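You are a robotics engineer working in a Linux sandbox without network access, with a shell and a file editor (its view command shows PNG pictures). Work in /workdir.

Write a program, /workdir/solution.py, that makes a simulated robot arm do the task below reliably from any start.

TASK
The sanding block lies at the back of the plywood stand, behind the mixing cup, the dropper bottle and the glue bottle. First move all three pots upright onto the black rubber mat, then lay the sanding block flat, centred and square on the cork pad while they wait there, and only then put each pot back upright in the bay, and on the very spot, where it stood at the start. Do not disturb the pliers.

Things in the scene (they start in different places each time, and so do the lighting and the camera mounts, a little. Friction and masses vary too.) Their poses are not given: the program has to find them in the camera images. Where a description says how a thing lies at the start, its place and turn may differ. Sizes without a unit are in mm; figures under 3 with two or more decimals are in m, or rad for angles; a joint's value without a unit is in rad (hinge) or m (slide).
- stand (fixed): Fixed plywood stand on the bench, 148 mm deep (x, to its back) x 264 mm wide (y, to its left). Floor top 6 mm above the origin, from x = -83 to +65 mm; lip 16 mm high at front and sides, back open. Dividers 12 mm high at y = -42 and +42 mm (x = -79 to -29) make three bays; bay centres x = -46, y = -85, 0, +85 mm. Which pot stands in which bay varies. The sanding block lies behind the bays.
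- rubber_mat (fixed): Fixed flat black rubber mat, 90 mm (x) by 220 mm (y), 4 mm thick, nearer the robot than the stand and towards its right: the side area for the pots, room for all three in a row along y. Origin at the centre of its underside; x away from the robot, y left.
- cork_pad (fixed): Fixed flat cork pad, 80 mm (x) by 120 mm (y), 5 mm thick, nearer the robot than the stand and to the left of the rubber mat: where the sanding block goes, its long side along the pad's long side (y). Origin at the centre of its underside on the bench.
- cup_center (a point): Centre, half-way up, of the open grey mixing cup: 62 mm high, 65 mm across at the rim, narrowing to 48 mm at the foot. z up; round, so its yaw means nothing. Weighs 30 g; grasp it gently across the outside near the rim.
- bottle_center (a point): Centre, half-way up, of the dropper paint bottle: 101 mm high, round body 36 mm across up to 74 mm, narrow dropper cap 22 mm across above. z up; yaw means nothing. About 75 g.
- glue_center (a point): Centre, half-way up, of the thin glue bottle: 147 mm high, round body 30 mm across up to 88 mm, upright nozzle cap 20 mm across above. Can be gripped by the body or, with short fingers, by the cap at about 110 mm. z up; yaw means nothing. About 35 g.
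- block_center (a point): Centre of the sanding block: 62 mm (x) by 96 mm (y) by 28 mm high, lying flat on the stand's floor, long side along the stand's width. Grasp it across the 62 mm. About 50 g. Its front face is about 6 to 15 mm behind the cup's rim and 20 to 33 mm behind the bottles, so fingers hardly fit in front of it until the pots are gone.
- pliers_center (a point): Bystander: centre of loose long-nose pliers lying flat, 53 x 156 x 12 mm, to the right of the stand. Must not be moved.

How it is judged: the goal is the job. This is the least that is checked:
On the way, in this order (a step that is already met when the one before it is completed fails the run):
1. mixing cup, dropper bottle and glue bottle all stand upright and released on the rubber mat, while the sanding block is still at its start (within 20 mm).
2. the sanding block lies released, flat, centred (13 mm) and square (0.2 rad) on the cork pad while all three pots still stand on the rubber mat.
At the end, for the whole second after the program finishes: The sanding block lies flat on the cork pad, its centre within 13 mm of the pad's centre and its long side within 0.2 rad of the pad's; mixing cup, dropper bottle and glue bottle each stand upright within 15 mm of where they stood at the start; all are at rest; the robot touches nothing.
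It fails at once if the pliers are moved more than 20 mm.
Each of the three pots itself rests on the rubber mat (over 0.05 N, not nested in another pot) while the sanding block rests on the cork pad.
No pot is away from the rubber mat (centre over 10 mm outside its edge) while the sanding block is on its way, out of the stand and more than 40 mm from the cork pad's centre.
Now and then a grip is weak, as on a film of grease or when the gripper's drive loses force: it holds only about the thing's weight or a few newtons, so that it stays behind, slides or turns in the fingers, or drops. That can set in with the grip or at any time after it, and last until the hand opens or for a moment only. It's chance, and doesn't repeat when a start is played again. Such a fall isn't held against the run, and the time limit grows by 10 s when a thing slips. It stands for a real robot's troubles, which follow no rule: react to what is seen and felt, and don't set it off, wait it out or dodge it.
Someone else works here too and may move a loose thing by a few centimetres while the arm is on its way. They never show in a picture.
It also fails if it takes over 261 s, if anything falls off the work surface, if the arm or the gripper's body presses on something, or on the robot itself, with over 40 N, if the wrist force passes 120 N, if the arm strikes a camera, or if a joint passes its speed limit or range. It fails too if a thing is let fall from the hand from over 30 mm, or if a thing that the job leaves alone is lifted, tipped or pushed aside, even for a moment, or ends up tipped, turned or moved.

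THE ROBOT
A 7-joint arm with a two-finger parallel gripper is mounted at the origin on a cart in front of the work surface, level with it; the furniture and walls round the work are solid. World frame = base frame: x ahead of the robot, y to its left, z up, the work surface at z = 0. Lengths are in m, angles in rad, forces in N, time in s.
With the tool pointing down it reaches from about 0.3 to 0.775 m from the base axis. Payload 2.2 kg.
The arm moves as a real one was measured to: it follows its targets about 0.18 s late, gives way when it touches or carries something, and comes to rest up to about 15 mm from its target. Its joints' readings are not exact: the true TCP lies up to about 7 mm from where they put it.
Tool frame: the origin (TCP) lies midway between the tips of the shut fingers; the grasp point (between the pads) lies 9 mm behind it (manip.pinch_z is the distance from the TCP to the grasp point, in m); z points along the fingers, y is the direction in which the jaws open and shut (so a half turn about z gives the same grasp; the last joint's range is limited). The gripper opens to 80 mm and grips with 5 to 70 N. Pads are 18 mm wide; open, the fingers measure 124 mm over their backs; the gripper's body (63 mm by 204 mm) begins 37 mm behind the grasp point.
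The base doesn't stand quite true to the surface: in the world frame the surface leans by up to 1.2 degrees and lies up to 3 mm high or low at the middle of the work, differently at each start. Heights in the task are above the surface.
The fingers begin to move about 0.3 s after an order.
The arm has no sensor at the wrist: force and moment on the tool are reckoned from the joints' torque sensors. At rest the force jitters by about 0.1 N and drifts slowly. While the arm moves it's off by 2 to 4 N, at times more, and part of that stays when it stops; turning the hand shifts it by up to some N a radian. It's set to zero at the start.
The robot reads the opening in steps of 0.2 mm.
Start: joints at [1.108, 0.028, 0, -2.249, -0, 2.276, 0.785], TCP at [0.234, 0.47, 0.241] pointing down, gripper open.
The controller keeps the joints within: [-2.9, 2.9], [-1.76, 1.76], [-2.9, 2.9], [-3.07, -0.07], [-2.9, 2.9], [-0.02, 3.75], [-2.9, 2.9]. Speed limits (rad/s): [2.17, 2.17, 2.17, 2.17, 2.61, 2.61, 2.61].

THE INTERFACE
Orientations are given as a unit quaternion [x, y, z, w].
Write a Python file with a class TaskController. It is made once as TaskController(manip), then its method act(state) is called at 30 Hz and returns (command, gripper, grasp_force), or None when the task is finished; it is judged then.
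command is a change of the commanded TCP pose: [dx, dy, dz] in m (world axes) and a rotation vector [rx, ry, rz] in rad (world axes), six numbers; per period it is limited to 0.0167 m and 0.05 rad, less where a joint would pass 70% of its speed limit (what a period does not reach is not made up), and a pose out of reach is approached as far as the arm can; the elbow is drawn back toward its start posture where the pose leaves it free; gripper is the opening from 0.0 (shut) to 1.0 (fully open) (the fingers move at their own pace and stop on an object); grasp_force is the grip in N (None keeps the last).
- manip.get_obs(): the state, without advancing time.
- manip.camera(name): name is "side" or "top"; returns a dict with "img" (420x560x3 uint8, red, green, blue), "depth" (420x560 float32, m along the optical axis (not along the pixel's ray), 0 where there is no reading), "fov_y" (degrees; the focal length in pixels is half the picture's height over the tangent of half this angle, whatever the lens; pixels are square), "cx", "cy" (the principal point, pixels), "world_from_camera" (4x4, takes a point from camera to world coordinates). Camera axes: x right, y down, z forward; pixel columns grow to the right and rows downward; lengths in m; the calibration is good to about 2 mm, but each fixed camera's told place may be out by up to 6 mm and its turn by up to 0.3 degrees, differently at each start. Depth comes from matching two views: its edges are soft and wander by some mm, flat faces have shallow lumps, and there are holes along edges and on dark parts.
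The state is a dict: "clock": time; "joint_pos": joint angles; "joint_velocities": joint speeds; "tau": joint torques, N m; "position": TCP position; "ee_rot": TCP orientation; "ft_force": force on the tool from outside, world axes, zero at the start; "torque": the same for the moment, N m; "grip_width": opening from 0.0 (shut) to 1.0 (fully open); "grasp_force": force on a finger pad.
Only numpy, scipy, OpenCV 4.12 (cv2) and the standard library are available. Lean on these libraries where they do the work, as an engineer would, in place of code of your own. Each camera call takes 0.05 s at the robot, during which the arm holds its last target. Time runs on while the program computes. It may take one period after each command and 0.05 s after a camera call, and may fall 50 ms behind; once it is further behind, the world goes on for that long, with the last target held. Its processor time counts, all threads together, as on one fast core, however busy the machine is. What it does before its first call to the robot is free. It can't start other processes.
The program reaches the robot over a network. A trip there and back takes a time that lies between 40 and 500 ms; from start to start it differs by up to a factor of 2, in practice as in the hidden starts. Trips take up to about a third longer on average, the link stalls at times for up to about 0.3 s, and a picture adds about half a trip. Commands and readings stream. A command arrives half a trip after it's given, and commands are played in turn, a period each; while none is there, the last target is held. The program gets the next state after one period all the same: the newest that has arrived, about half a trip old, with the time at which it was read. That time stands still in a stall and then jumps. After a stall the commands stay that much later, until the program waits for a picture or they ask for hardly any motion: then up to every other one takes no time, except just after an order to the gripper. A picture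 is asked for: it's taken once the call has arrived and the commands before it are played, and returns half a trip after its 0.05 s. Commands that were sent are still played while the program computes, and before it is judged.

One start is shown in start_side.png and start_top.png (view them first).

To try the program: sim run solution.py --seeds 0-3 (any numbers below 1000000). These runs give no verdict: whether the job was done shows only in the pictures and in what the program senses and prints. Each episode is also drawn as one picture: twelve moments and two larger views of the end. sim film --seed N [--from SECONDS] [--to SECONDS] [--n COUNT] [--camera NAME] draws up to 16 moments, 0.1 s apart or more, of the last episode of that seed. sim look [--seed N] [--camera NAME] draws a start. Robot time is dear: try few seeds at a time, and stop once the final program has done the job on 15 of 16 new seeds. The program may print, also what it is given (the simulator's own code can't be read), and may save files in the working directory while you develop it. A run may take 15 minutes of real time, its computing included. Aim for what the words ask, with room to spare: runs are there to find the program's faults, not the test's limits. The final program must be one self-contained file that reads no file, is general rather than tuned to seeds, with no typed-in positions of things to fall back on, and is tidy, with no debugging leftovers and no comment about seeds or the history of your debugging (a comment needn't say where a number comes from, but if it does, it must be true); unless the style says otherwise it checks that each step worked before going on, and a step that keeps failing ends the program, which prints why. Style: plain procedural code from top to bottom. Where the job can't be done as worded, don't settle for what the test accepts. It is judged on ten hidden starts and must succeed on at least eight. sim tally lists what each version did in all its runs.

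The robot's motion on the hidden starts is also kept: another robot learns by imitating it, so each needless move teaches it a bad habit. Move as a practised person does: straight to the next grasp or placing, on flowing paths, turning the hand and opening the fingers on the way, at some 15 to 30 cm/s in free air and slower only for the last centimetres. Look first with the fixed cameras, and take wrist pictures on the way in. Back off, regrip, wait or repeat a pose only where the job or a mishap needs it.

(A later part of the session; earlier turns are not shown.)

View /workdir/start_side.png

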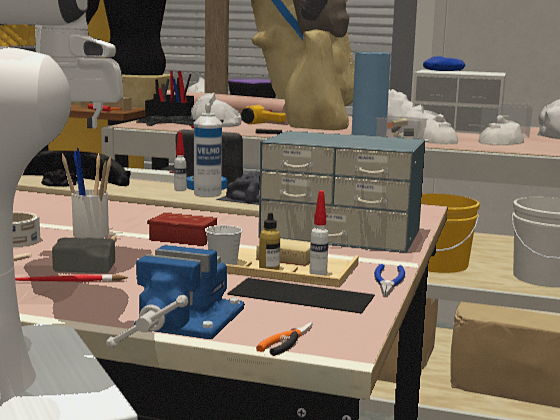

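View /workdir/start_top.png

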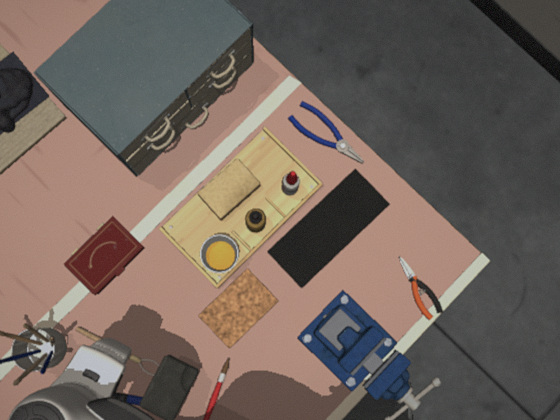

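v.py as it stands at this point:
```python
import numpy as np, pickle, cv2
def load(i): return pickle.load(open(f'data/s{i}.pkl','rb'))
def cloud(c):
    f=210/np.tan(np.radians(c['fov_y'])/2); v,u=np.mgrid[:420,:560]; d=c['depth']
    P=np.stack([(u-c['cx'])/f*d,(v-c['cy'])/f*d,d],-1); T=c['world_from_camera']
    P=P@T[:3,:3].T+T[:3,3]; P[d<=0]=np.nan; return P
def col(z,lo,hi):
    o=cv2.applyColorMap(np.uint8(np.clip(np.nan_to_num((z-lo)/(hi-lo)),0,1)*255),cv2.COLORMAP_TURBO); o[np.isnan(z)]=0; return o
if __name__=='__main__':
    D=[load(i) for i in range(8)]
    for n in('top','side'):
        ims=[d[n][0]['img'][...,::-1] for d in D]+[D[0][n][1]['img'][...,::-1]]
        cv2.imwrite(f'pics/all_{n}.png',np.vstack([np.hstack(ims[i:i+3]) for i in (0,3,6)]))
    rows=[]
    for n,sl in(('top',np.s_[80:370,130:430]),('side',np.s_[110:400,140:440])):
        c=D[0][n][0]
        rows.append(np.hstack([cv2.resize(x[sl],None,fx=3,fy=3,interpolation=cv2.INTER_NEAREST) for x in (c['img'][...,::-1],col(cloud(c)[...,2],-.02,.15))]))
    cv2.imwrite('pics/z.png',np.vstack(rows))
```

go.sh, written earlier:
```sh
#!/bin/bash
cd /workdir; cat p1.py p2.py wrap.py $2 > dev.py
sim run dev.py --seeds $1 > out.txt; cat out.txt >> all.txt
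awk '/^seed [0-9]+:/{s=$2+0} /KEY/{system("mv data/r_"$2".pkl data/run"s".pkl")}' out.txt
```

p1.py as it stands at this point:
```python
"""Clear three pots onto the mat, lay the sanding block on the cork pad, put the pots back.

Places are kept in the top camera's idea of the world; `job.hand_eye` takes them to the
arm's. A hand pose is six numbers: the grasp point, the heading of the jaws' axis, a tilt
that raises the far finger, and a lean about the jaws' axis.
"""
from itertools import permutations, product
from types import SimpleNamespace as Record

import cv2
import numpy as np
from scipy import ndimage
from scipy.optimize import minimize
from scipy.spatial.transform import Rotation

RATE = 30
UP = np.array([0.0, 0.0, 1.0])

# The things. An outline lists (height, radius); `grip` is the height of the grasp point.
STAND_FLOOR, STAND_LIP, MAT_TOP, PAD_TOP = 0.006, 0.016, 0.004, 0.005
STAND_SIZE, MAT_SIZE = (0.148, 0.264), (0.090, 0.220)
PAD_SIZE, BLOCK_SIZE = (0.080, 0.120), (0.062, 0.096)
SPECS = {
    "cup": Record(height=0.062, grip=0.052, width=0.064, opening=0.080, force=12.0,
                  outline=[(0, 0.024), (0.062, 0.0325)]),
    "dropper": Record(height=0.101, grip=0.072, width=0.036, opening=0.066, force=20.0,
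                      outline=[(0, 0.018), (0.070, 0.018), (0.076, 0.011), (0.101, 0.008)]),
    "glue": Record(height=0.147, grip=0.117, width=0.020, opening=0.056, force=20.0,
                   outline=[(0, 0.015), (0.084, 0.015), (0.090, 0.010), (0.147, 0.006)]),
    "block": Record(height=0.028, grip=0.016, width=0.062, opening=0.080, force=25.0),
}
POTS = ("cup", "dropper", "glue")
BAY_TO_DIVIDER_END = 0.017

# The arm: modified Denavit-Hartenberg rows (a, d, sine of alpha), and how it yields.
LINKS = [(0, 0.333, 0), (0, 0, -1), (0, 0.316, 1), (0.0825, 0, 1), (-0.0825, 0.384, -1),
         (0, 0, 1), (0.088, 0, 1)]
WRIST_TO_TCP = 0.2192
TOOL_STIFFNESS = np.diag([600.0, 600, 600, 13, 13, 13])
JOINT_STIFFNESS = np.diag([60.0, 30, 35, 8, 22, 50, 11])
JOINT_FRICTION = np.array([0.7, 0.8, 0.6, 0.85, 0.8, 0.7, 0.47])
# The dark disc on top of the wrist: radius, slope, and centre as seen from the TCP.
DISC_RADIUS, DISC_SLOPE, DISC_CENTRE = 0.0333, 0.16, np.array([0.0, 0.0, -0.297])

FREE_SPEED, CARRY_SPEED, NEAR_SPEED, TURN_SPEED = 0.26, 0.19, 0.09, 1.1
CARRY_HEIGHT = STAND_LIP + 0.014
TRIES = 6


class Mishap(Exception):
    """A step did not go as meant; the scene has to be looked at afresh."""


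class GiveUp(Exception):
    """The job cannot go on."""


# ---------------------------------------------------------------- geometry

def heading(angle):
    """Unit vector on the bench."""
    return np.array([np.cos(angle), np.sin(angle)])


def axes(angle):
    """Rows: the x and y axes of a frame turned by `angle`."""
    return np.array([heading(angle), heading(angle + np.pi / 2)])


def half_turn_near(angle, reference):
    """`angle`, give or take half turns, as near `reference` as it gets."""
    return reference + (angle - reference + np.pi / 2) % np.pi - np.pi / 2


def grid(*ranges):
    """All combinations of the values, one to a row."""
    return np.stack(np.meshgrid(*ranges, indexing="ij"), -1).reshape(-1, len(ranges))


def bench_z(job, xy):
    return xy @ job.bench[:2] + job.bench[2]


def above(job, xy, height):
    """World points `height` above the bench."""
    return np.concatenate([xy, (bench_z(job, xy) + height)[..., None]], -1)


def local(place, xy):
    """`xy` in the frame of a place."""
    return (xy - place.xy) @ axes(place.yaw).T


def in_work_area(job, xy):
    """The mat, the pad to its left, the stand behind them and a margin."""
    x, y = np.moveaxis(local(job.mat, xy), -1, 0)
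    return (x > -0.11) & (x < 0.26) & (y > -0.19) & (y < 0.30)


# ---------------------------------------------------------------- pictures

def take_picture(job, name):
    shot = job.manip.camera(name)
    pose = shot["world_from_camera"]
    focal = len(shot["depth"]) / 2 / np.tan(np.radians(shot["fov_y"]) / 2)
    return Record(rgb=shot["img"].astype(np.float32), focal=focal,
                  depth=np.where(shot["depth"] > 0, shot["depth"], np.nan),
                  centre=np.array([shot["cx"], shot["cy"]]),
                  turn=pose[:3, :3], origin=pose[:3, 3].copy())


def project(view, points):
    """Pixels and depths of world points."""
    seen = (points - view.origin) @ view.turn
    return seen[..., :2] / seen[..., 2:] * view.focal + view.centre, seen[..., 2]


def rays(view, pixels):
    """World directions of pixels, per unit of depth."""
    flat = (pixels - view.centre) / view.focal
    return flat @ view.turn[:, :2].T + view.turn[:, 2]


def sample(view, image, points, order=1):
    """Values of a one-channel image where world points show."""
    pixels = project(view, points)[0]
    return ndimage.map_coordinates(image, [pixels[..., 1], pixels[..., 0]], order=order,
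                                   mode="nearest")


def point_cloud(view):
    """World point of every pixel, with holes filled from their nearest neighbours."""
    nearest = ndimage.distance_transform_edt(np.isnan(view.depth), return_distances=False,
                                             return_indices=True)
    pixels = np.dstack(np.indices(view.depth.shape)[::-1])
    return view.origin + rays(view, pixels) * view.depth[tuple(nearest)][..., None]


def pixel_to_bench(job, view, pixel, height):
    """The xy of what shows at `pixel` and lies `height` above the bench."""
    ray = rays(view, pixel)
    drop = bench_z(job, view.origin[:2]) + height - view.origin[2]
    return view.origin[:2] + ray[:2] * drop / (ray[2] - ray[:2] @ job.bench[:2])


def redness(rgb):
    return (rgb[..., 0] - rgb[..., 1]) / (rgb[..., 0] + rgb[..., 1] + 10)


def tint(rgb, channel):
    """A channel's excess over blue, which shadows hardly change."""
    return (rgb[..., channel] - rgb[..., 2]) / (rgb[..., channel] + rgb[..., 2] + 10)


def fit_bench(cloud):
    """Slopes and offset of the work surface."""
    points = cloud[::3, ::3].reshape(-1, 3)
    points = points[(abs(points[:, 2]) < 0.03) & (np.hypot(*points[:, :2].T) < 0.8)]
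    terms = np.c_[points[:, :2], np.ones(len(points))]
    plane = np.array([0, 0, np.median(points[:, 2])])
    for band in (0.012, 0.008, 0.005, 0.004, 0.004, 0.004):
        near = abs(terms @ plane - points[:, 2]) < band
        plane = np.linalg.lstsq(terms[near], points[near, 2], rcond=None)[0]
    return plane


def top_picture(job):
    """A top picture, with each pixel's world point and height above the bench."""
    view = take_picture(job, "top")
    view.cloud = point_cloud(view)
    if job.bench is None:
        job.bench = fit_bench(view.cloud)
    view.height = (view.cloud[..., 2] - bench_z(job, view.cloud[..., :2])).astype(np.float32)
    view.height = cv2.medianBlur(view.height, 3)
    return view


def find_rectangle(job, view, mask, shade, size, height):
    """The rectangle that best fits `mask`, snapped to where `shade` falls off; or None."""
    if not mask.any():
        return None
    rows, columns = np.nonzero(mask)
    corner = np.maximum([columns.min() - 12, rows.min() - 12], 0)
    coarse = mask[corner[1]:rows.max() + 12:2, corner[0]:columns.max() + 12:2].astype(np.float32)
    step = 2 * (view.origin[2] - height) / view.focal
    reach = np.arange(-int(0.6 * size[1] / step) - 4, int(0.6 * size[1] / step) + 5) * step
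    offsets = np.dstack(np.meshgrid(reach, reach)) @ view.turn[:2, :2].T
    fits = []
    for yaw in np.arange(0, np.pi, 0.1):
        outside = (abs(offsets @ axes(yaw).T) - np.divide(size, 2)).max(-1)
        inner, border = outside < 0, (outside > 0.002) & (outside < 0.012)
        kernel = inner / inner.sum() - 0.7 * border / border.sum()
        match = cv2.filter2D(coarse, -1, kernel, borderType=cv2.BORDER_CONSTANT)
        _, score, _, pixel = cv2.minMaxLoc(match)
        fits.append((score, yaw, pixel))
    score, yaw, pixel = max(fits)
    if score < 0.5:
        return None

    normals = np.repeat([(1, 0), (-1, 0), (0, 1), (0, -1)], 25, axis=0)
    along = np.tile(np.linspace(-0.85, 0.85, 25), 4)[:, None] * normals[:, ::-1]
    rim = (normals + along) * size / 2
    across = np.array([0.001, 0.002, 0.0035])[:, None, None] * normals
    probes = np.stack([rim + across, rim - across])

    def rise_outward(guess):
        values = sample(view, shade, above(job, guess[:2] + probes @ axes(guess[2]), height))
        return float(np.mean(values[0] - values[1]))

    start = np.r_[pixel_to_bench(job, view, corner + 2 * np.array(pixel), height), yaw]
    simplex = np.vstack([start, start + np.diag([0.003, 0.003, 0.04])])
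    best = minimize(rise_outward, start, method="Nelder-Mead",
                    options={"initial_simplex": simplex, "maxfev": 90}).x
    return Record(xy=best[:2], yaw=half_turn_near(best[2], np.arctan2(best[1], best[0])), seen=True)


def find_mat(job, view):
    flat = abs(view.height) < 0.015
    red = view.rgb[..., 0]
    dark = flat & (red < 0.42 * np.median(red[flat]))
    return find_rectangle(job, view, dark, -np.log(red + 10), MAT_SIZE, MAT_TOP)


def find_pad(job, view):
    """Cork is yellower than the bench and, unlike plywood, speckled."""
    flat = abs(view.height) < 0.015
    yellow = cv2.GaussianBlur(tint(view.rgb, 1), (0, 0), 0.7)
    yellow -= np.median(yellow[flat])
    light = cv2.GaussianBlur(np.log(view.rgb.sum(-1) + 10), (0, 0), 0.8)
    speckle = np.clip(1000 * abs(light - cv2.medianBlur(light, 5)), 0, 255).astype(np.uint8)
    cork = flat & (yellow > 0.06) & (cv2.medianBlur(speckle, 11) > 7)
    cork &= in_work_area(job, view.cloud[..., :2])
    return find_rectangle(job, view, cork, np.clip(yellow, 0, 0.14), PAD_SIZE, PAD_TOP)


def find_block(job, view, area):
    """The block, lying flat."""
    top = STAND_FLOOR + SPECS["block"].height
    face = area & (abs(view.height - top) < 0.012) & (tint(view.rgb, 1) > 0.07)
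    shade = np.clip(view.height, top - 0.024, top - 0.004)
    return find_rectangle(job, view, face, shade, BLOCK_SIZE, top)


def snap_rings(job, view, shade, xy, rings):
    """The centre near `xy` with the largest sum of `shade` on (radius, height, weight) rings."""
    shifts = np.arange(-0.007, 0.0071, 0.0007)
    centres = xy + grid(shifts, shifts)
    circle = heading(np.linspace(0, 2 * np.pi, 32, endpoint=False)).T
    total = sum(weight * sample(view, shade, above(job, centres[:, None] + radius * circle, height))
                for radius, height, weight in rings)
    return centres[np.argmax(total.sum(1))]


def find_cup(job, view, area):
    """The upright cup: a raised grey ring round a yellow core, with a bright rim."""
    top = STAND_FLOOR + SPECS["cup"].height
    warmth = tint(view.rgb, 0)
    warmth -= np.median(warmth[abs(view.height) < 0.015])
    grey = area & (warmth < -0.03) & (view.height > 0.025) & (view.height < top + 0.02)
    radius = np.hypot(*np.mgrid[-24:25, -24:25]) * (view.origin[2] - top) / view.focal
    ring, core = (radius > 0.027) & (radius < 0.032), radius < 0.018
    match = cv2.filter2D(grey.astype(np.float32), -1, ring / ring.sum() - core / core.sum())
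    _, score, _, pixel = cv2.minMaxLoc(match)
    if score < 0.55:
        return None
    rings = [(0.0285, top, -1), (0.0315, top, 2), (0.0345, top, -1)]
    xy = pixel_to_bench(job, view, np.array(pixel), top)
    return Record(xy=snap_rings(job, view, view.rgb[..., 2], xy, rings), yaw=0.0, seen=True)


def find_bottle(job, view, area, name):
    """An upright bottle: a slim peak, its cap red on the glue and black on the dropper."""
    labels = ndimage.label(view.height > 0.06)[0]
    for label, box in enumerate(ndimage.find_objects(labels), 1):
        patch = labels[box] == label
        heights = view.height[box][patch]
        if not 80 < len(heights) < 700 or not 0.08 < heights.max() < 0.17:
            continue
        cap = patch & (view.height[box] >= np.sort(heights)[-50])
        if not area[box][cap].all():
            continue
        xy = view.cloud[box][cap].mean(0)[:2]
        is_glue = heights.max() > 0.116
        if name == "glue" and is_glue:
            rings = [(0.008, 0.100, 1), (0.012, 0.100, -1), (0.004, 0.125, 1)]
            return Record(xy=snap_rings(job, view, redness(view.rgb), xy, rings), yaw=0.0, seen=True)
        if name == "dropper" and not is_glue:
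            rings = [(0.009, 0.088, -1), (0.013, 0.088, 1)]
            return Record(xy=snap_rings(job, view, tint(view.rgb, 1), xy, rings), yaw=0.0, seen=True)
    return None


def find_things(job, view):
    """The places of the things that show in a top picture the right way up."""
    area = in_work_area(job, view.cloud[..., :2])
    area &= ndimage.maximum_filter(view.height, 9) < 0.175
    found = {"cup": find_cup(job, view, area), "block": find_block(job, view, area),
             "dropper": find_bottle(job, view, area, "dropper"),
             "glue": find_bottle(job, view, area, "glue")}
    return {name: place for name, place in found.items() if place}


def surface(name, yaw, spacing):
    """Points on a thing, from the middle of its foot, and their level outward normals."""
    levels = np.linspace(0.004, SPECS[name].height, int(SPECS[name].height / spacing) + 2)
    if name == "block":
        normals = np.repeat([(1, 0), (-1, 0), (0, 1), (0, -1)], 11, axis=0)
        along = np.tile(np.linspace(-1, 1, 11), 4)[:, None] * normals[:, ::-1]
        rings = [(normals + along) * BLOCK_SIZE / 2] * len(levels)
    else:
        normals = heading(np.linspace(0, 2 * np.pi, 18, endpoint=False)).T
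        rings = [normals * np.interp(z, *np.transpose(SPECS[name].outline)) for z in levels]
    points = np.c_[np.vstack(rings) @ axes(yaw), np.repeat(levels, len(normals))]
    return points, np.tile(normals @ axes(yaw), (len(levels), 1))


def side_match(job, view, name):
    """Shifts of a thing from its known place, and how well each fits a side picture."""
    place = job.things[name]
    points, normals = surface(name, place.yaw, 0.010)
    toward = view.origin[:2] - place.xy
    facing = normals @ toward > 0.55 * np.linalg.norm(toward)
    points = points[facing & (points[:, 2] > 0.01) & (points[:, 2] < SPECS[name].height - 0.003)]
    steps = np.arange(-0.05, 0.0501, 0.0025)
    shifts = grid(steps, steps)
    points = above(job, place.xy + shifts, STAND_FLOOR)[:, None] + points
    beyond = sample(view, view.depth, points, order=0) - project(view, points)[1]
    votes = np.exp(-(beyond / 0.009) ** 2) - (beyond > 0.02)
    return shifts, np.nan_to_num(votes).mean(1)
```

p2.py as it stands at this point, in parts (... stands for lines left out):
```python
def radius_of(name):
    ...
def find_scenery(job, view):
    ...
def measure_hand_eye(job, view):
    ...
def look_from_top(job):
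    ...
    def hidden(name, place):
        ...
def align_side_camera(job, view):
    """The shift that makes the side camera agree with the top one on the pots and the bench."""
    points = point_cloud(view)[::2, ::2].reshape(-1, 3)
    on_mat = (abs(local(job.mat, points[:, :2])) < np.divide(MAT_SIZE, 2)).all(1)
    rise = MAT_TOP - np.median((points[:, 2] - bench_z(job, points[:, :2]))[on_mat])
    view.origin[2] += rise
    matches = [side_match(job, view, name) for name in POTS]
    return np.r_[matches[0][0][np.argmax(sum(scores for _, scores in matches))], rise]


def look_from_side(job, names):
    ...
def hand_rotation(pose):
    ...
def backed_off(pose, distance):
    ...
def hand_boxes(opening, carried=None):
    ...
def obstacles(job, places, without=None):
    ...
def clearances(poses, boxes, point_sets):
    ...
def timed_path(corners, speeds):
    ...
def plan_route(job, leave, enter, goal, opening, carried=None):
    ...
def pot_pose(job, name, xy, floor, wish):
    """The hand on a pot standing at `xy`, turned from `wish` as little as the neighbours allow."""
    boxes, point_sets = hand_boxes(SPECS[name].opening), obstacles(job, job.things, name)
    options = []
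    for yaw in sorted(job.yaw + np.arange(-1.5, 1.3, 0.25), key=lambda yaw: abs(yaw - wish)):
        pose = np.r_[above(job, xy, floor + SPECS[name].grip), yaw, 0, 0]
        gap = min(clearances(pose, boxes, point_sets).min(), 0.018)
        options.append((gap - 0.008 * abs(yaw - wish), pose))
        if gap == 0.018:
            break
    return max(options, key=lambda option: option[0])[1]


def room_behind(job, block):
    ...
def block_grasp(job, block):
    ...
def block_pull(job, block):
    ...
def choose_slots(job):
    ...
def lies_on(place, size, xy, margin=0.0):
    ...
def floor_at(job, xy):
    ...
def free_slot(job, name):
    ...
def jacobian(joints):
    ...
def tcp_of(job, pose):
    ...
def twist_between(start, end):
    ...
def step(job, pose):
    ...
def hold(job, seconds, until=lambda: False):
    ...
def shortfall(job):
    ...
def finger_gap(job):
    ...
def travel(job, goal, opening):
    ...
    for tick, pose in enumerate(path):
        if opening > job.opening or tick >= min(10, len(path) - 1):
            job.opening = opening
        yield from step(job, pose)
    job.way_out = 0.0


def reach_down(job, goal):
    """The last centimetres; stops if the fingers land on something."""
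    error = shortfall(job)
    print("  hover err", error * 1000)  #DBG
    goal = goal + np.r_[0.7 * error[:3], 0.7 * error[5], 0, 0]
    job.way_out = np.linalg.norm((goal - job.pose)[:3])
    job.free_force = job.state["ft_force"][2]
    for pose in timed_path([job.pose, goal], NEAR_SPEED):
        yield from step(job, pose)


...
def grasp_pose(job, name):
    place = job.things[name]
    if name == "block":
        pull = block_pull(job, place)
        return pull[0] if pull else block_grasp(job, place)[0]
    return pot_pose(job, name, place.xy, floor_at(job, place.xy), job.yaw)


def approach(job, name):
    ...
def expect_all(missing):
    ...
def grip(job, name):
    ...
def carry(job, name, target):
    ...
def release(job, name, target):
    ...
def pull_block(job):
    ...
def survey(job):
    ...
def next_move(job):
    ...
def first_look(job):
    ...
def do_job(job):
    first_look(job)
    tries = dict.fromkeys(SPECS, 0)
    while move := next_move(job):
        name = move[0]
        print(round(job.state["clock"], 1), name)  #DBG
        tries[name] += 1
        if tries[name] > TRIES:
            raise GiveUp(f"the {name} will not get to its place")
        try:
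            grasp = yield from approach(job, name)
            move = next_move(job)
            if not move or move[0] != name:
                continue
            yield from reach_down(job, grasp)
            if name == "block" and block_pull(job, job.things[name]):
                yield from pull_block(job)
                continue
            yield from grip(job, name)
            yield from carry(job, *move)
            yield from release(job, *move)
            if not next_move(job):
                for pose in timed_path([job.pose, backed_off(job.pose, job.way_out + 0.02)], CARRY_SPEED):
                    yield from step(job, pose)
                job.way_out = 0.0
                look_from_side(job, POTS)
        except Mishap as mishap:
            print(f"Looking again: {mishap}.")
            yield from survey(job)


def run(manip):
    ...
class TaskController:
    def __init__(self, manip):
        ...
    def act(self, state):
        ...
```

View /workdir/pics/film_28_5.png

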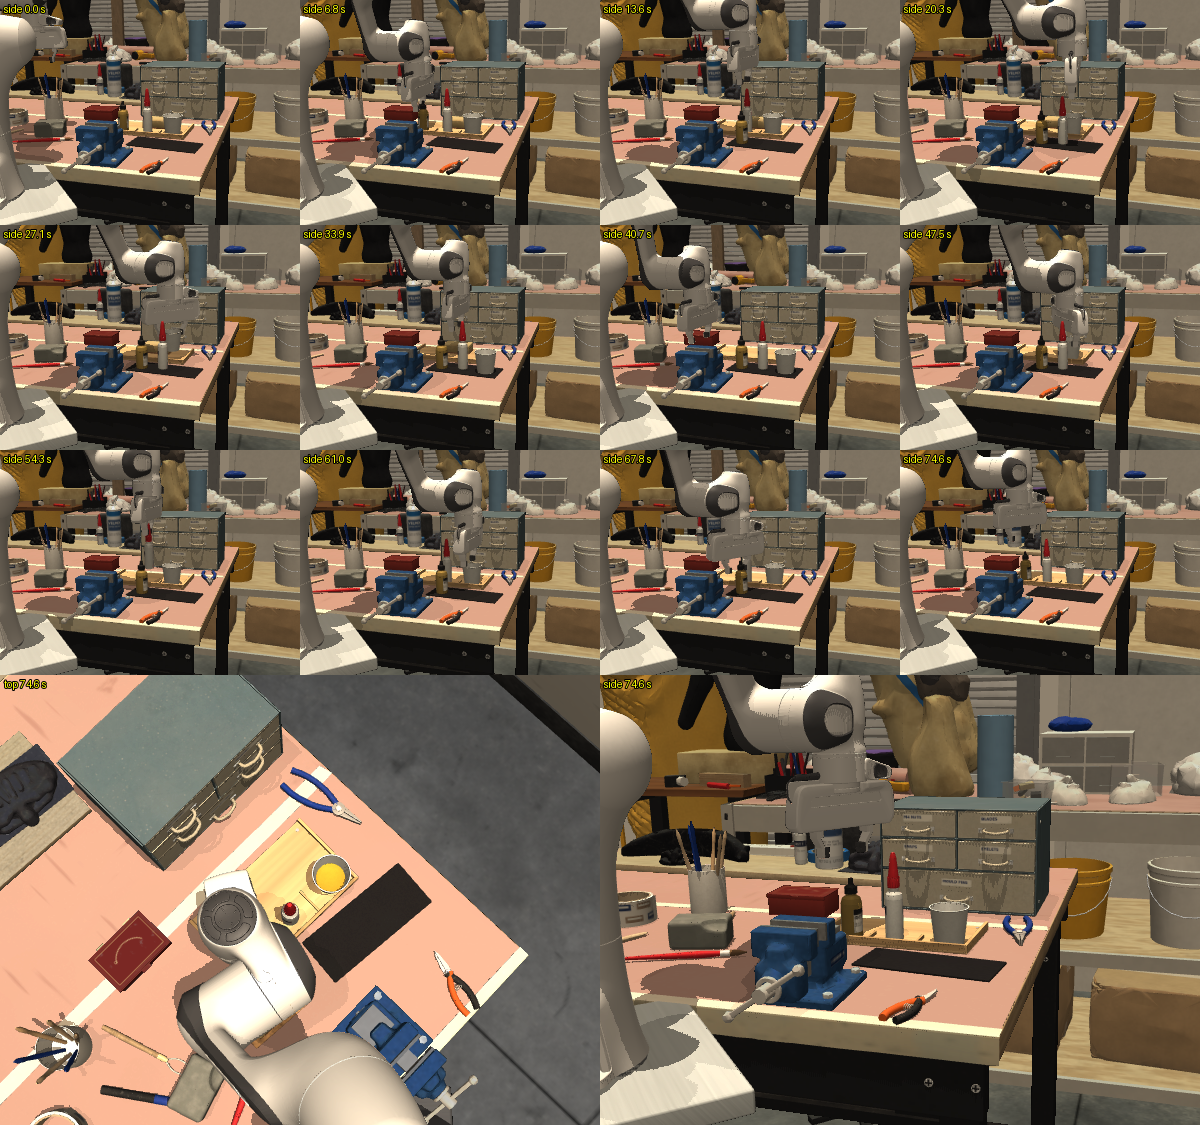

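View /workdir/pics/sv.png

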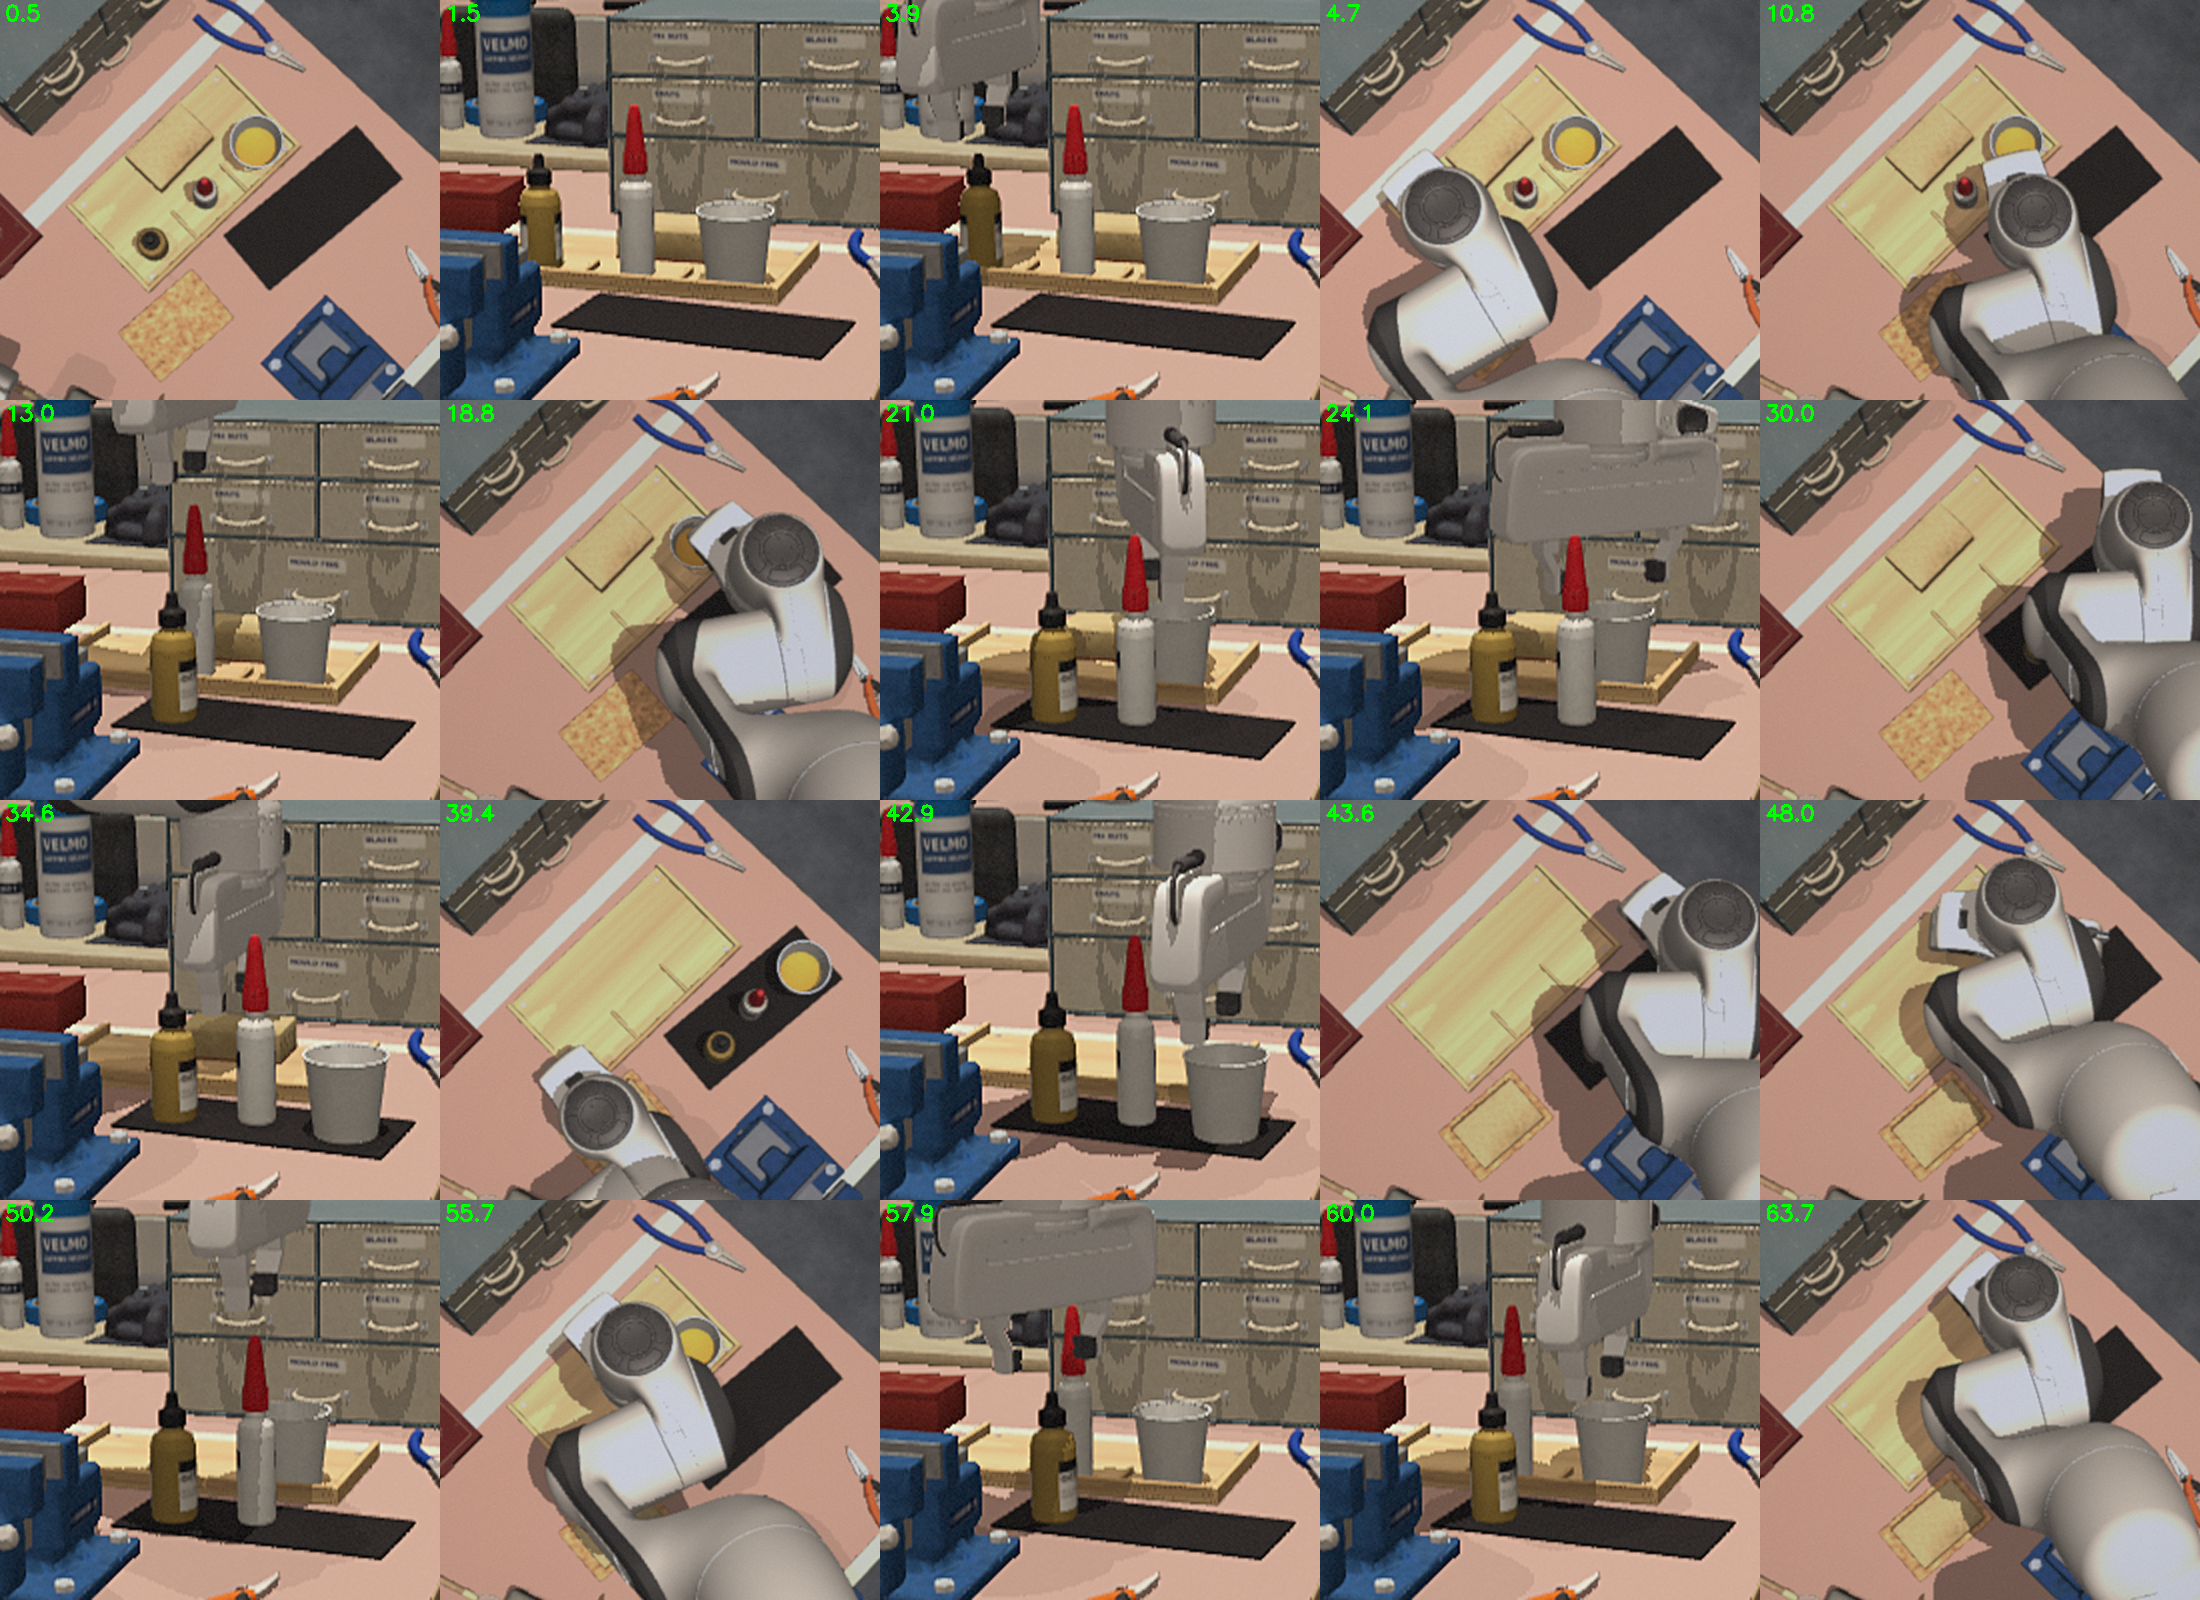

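```bash
cd /workdir; cat > ed.py <<'E'
def sub(f,*pairs):
    s=open(f).read()
    for a,b in pairs:
        assert s.count(a)==1,(s.count(a),a); s=s.replace(a,b)
    open(f,'w').write(s)
def fn(f,name,new):
    import re
    s=open(f).read(); a=s.index('def '+name+'('); m=re.search(r'\n\n\n',s[a:]); b=a+m.start() if m else len(s)-1
    open(f,'w').write(s[:a]+new.strip('\n')+s[b:])
E
python3 - <<'E'
from ed import *
fn('p1.py','side_match','''
def side_match(job, view, name):
    """Shifts of a thing from its known place, and how well each fits a side picture:
    its near side counts for it where the depth agrees, against it where one sees through."""
    place = job.things[name]
    points, normals = surface(name, place.yaw, 0.007)
    toward = view.origin[:2] - place.xy
    facing = normals @ toward > 0.7 * np.linalg.norm(toward)
    points = points[facing & (points[:, 2] > 0.01) & (points[:, 2] < SPECS[name].body)]
    shifts = grid(*[np.linspace(-0.06, 0.06, 61)] * 2)
    for other in set(POTS) - {name}:
        apart = np.linalg.norm(place.xy + shifts - job.things[other].xy, axis=1)
        shifts = shifts[apart > radius_of(other) + min(radius_of(name), 0.03)]
    points = above(job, place.xy + shifts, STAND_FLOOR)[:, None] + points
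    beyond = sample(view, view.depth, points, order=0) - project(view, points)[1]
    votes = np.exp(-(beyond / 0.011) ** 2) - (beyond > 0.03)
    return shifts, np.nan_to_num(votes).mean(1)
''')
sub('p1.py',("height=0.062, grip","height=0.062, body=0.058, grip"),("height=0.101, grip","height=0.101, body=0.064, grip"),("height=0.147, grip=0.117","height=0.147, body=0.084, grip=0.118"),("height=0.028, grip","height=0.028, body=0.025, grip"))
sub('p2.py',("np.r_[matches[0][0]","np.r_[-matches[0][0]"),
("    return pot_pose(job, name, place.xy, floor_at(job, place.xy), job.yaw)","""    lane = job.homes[name] - job.slots[name]
    wish = np.clip(np.arctan2(lane[1], lane[0]), job.yaw, job.yaw + 0.7)
    return pot_pose(job, name, place.xy, floor_at(job, place.xy), wish)"""),
("for yaw in sorted(job.yaw + np.arange(-1.5, 1.3, 0.25), key=lambda yaw: abs(yaw - wish)):\n","for yaw in wish + 0.2 * np.array(sorted(range(-12, 13), key=abs)):\n        if not -1.5 < yaw - job.yaw < 1.3:\n            continue\n"),
("""    for pose in timed_path([job.pose, goal], NEAR_SPEED):
        yield""","""    path = timed_path([job.pose, goal], NEAR_SPEED)
    for tick, pose in enumerate(path):
        if spec and (len(path) - tick) / RATE < (spec.opening - spec.width) / FINGER_SPEED:
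            job.opening, job.force = 0.0, spec.force
        yield"""),
('def reach_down(job, goal):\n    """The last centimetres; stops if the fingers land on something."""','def reach_down(job, goal, spec=None):\n    """The last centimetres. Given a thing, the fingers meet it just after the hand has arrived."""'),
("""            yield from reach_down(job, grasp)
            if name == "block" and block_pull(job, job.things[name]):
""","""            if name == "block" and block_pull(job, job.things[name]):
                yield from reach_down(job, grasp)
"""),
("            yield from grip(job, name)\n","            yield from reach_down(job, grasp, SPECS[name])\n            yield from grip(job, name)\n"))
sub('p1.py',("CARRY_HEIGHT =","FINGER_SPEED = 0.1\nCARRY_HEIGHT ="))
E
cat p1.py p2.py > lib.py; cat > t3.py <<'E'
from lib import *
import lib; lib.print=lambda *a:0
from v import load
np.set_printoptions(precision=1,suppress=True,linewidth=200)
for i in range(24):
    d=load(i);job=Record(bench=None,manip=Record(camera=lambda n:d[n][0]));first_look(job)
    s=take_picture(job,'side');s.origin+=job.side_shift;o=''
    for n in job.order:
        sh,sc=side_match(job,s,n);o+=f' {n} {sh[sc.argmax()]@axes(1.06).T*1000} {sc.max():.2f} slot{local(job.mat,job.slots[n])*1000}'
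    b=job.things['block'];p=block_pull(job,b);g=block_grasp(job,p[2] if p else b)
    print(i,job.side_shift*1e3,'room %.0f pull %.0f tilt %.2f spare %.0f'%(room_behind(job,b)*1e3,np.linalg.norm(p[2].xy-b.xy)*1e3 if p else 0,g[0][4],g[1]*1e3),o)
E
python3 t3.py; ./go.sh 0-3; grep -v -e disc -e 'hover err' out.txt
```

```text
seed 0: stopped at 1.92 s: the program stopped with an error, or used up its computing time (1.92 s, 0.29 s of it while the program computed)
  peaks (forces smoothed over 0.04 s; joint_speed as a share of its limit): {'wrist_N': 0.03, 'joint_speed': 0.0}
  printed:
    Traceback (most recent call last):
      File "/workdir/dev.py", line 894, in act
        o=s.c.act(st); j=s.m.job
      File "/workdir/dev.py", line 879, in act
        return self.program.send(state)
               ~~~~~~~~~~~~~~~~~^^^^^^^
      File "/workdir/dev.py", line 865, in run
        yield from do_job(job)
      File "/workdir/dev.py", line 822, in do_job
        first_look(job)
        ~~~~~~~~~~^^^^^
      File "/workdir/dev.py", line 817, in first_look
        job.side_shift = align_side_camera(job, take_picture(job, "side"))
                         ~~~~~~~~~~~~~~~~~^^^^^^^^^^^^^^^^^^^^^^^^^^^^^^^^
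      File "/workdir/dev.py", line 407, in align_side_camera
        return np.r_[-matches[0][0][np.argmax(sum(scores for _, scores in matches))], rise]
                                              ~~~^^^^^^^^^^^^^^^^^^^^^^^^^^^^^^^^^
    ValueError: operands could not be broadcast together with shapes (3329,) (3457,) 
      slots [20, 19, 14, 13, 14, 13, 8, 7, 8, 7, 8, 7]
seed 1: stopped at 1.91 s: the program stopped with an error, or used up its computing time (1.91 s, 0.29 s of it while the program computed)
  peaks (forces smoothed over 0.04 s; joint_speed as a share of its limit): {'wrist_N': 0.06, 'joint_speed': 0.0}
  printed:
    Traceback (most recent call last):
      File "/workdir/dev.py", line 894, in act
        o=s.c.act(st); j=s.m.job
      File "/workdir/dev.py", line 879, in act
        return self.program.send(state)
               ~~~~~~~~~~~~~~~~~^^^^^^^
      File "/workdir/dev.py", line 865, in run
        yield from do_job(job)
      File "/workdir/dev.py", line 822, in do_job
        first_look(job)
        ~~~~~~~~~~^^^^^
      File "/workdir/dev.py", line 817, in first_look
        job.side_shift = align_side_camera(job, take_picture(job, "side"))
                         ~~~~~~~~~~~~~~~~~^^^^^^^^^^^^^^^^^^^^^^^^^^^^^^^^
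      File "/workdir/dev.py", line 407, in align_side_camera
        return np.r_[-matches[0][0][np.argmax(sum(scores for _, scores in matches))], rise]
                                              ~~~^^^^^^^^^^^^^^^^^^^^^^^^^^^^^^^^^
    ValueError: operands could not be broadcast together with shapes (2874,) (3201,) 
      slots [20, 19, 14, 13, 14, 13, 8, 7, 8, 7, 8, 7]
seed 2: stopped at 1.89 s: the program stopped with an error, or used up its computing time (1.89 s, 0.28 s of it while the program computed)
  peaks (forces smoothed over 0.04 s; joint_speed as a share of its limit): {'wrist_N': 0.05, 'joint_speed': 0.0}
  printed:
    Traceback (most recent call last):
      File "/workdir/dev.py", line 894, in act
        o=s.c.act(st); j=s.m.job
      File "/workdir/dev.py", line 879, in act
        return self.program.send(state)
               ~~~~~~~~~~~~~~~~~^^^^^^^
      File "/workdir/dev.py", line 865, in run
        yield from do_job(job)
      File "/workdir/dev.py", line 822, in do_job
        first_look(job)
        ~~~~~~~~~~^^^^^
      File "/workdir/dev.py", line 817, in first_look
        job.side_shift = align_side_camera(job, take_picture(job, "side"))
                         ~~~~~~~~~~~~~~~~~^^^^^^^^^^^^^^^^^^^^^^^^^^^^^^^^
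      File "/workdir/dev.py", line 407, in align_side_camera
        return np.r_[-matches[0][0][np.argmax(sum(scores for _, scores in matches))], rise]
                                              ~~~^^^^^^^^^^^^^^^^^^^^^^^^^^^^^^^^^
    ValueError: operands could not be broadcast together with shapes (2825,) (3207,) 
      slots [20, 19, 14, 13, 14, 13, 8, 7, 8, 7, 8, 7]
seed 3: stopped at 1.29 s: the program stopped with an error, or used up its computing time (1.29 s, 0.28 s of it while the program computed)
  peaks (forces smoothed over 0.04 s; joint_speed as a share of its limit): {'wrist_N': 0.06, 'joint_speed': 0.0}
  printed:
    Traceback (most recent call last):
      File "/workdir/dev.py", line 894, in act
        o=s.c.act(st); j=s.m.job
      File "/workdir/dev.py", line 879, in act
        return self.program.send(state)
               ~~~~~~~~~~~~~~~~~^^^^^^^
      File "/workdir/dev.py", line 865, in run
        yield from do_job(job)
      File "/workdir/dev.py", line 822, in do_job
        first_look(job)
        ~~~~~~~~~~^^^^^
      File "/workdir/dev.py", line 817, in first_look
        job.side_shift = align_side_camera(job, take_picture(job, "side"))
                         ~~~~~~~~~~~~~~~~~^^^^^^^^^^^^^^^^^^^^^^^^^^^^^^^^
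      File "/workdir/dev.py", line 407, in align_side_camera
        return np.r_[-matches[0][0][np.argmax(sum(scores for _, scores in matches))], rise]
                                              ~~~^^^^^^^^^^^^^^^^^^^^^^^^^^^^^^^^^
    ValueError: operands could not be broadcast together with shapes (3297,) (3464,) 
      slots [20, 19, 14, 13, 14, 13, 8, 7, 8, 7, 8, 7]
4 run
Traceback (most recent call last):
  File "/workdir/t3.py", line 6, in <module>
    d=load(i);job=Record(bench=None,manip=Record(camera=lambda n:d[n][0]));first_look(job)
                                                                           ~~~~~~~~~~^^^^^
  File "/workdir/lib.py", line 817, in first_look
    job.side_shift = align_side_camera(job, take_picture(job, "side"))
                     ~~~~~~~~~~~~~~~~~^^^^^^^^^^^^^^^^^^^^^^^^^^^^^^^^
  File "/workdir/lib.py", line 407, in align_side_camera
    return np.r_[-matches[0][0][np.argmax(sum(scores for _, scores in matches))], rise]
                                          ~~~^^^^^^^^^^^^^^^^^^^^^^^^^^^^^^^^^
ValueError: operands could not be broadcast together with shapes (3329,) (3457,)
```

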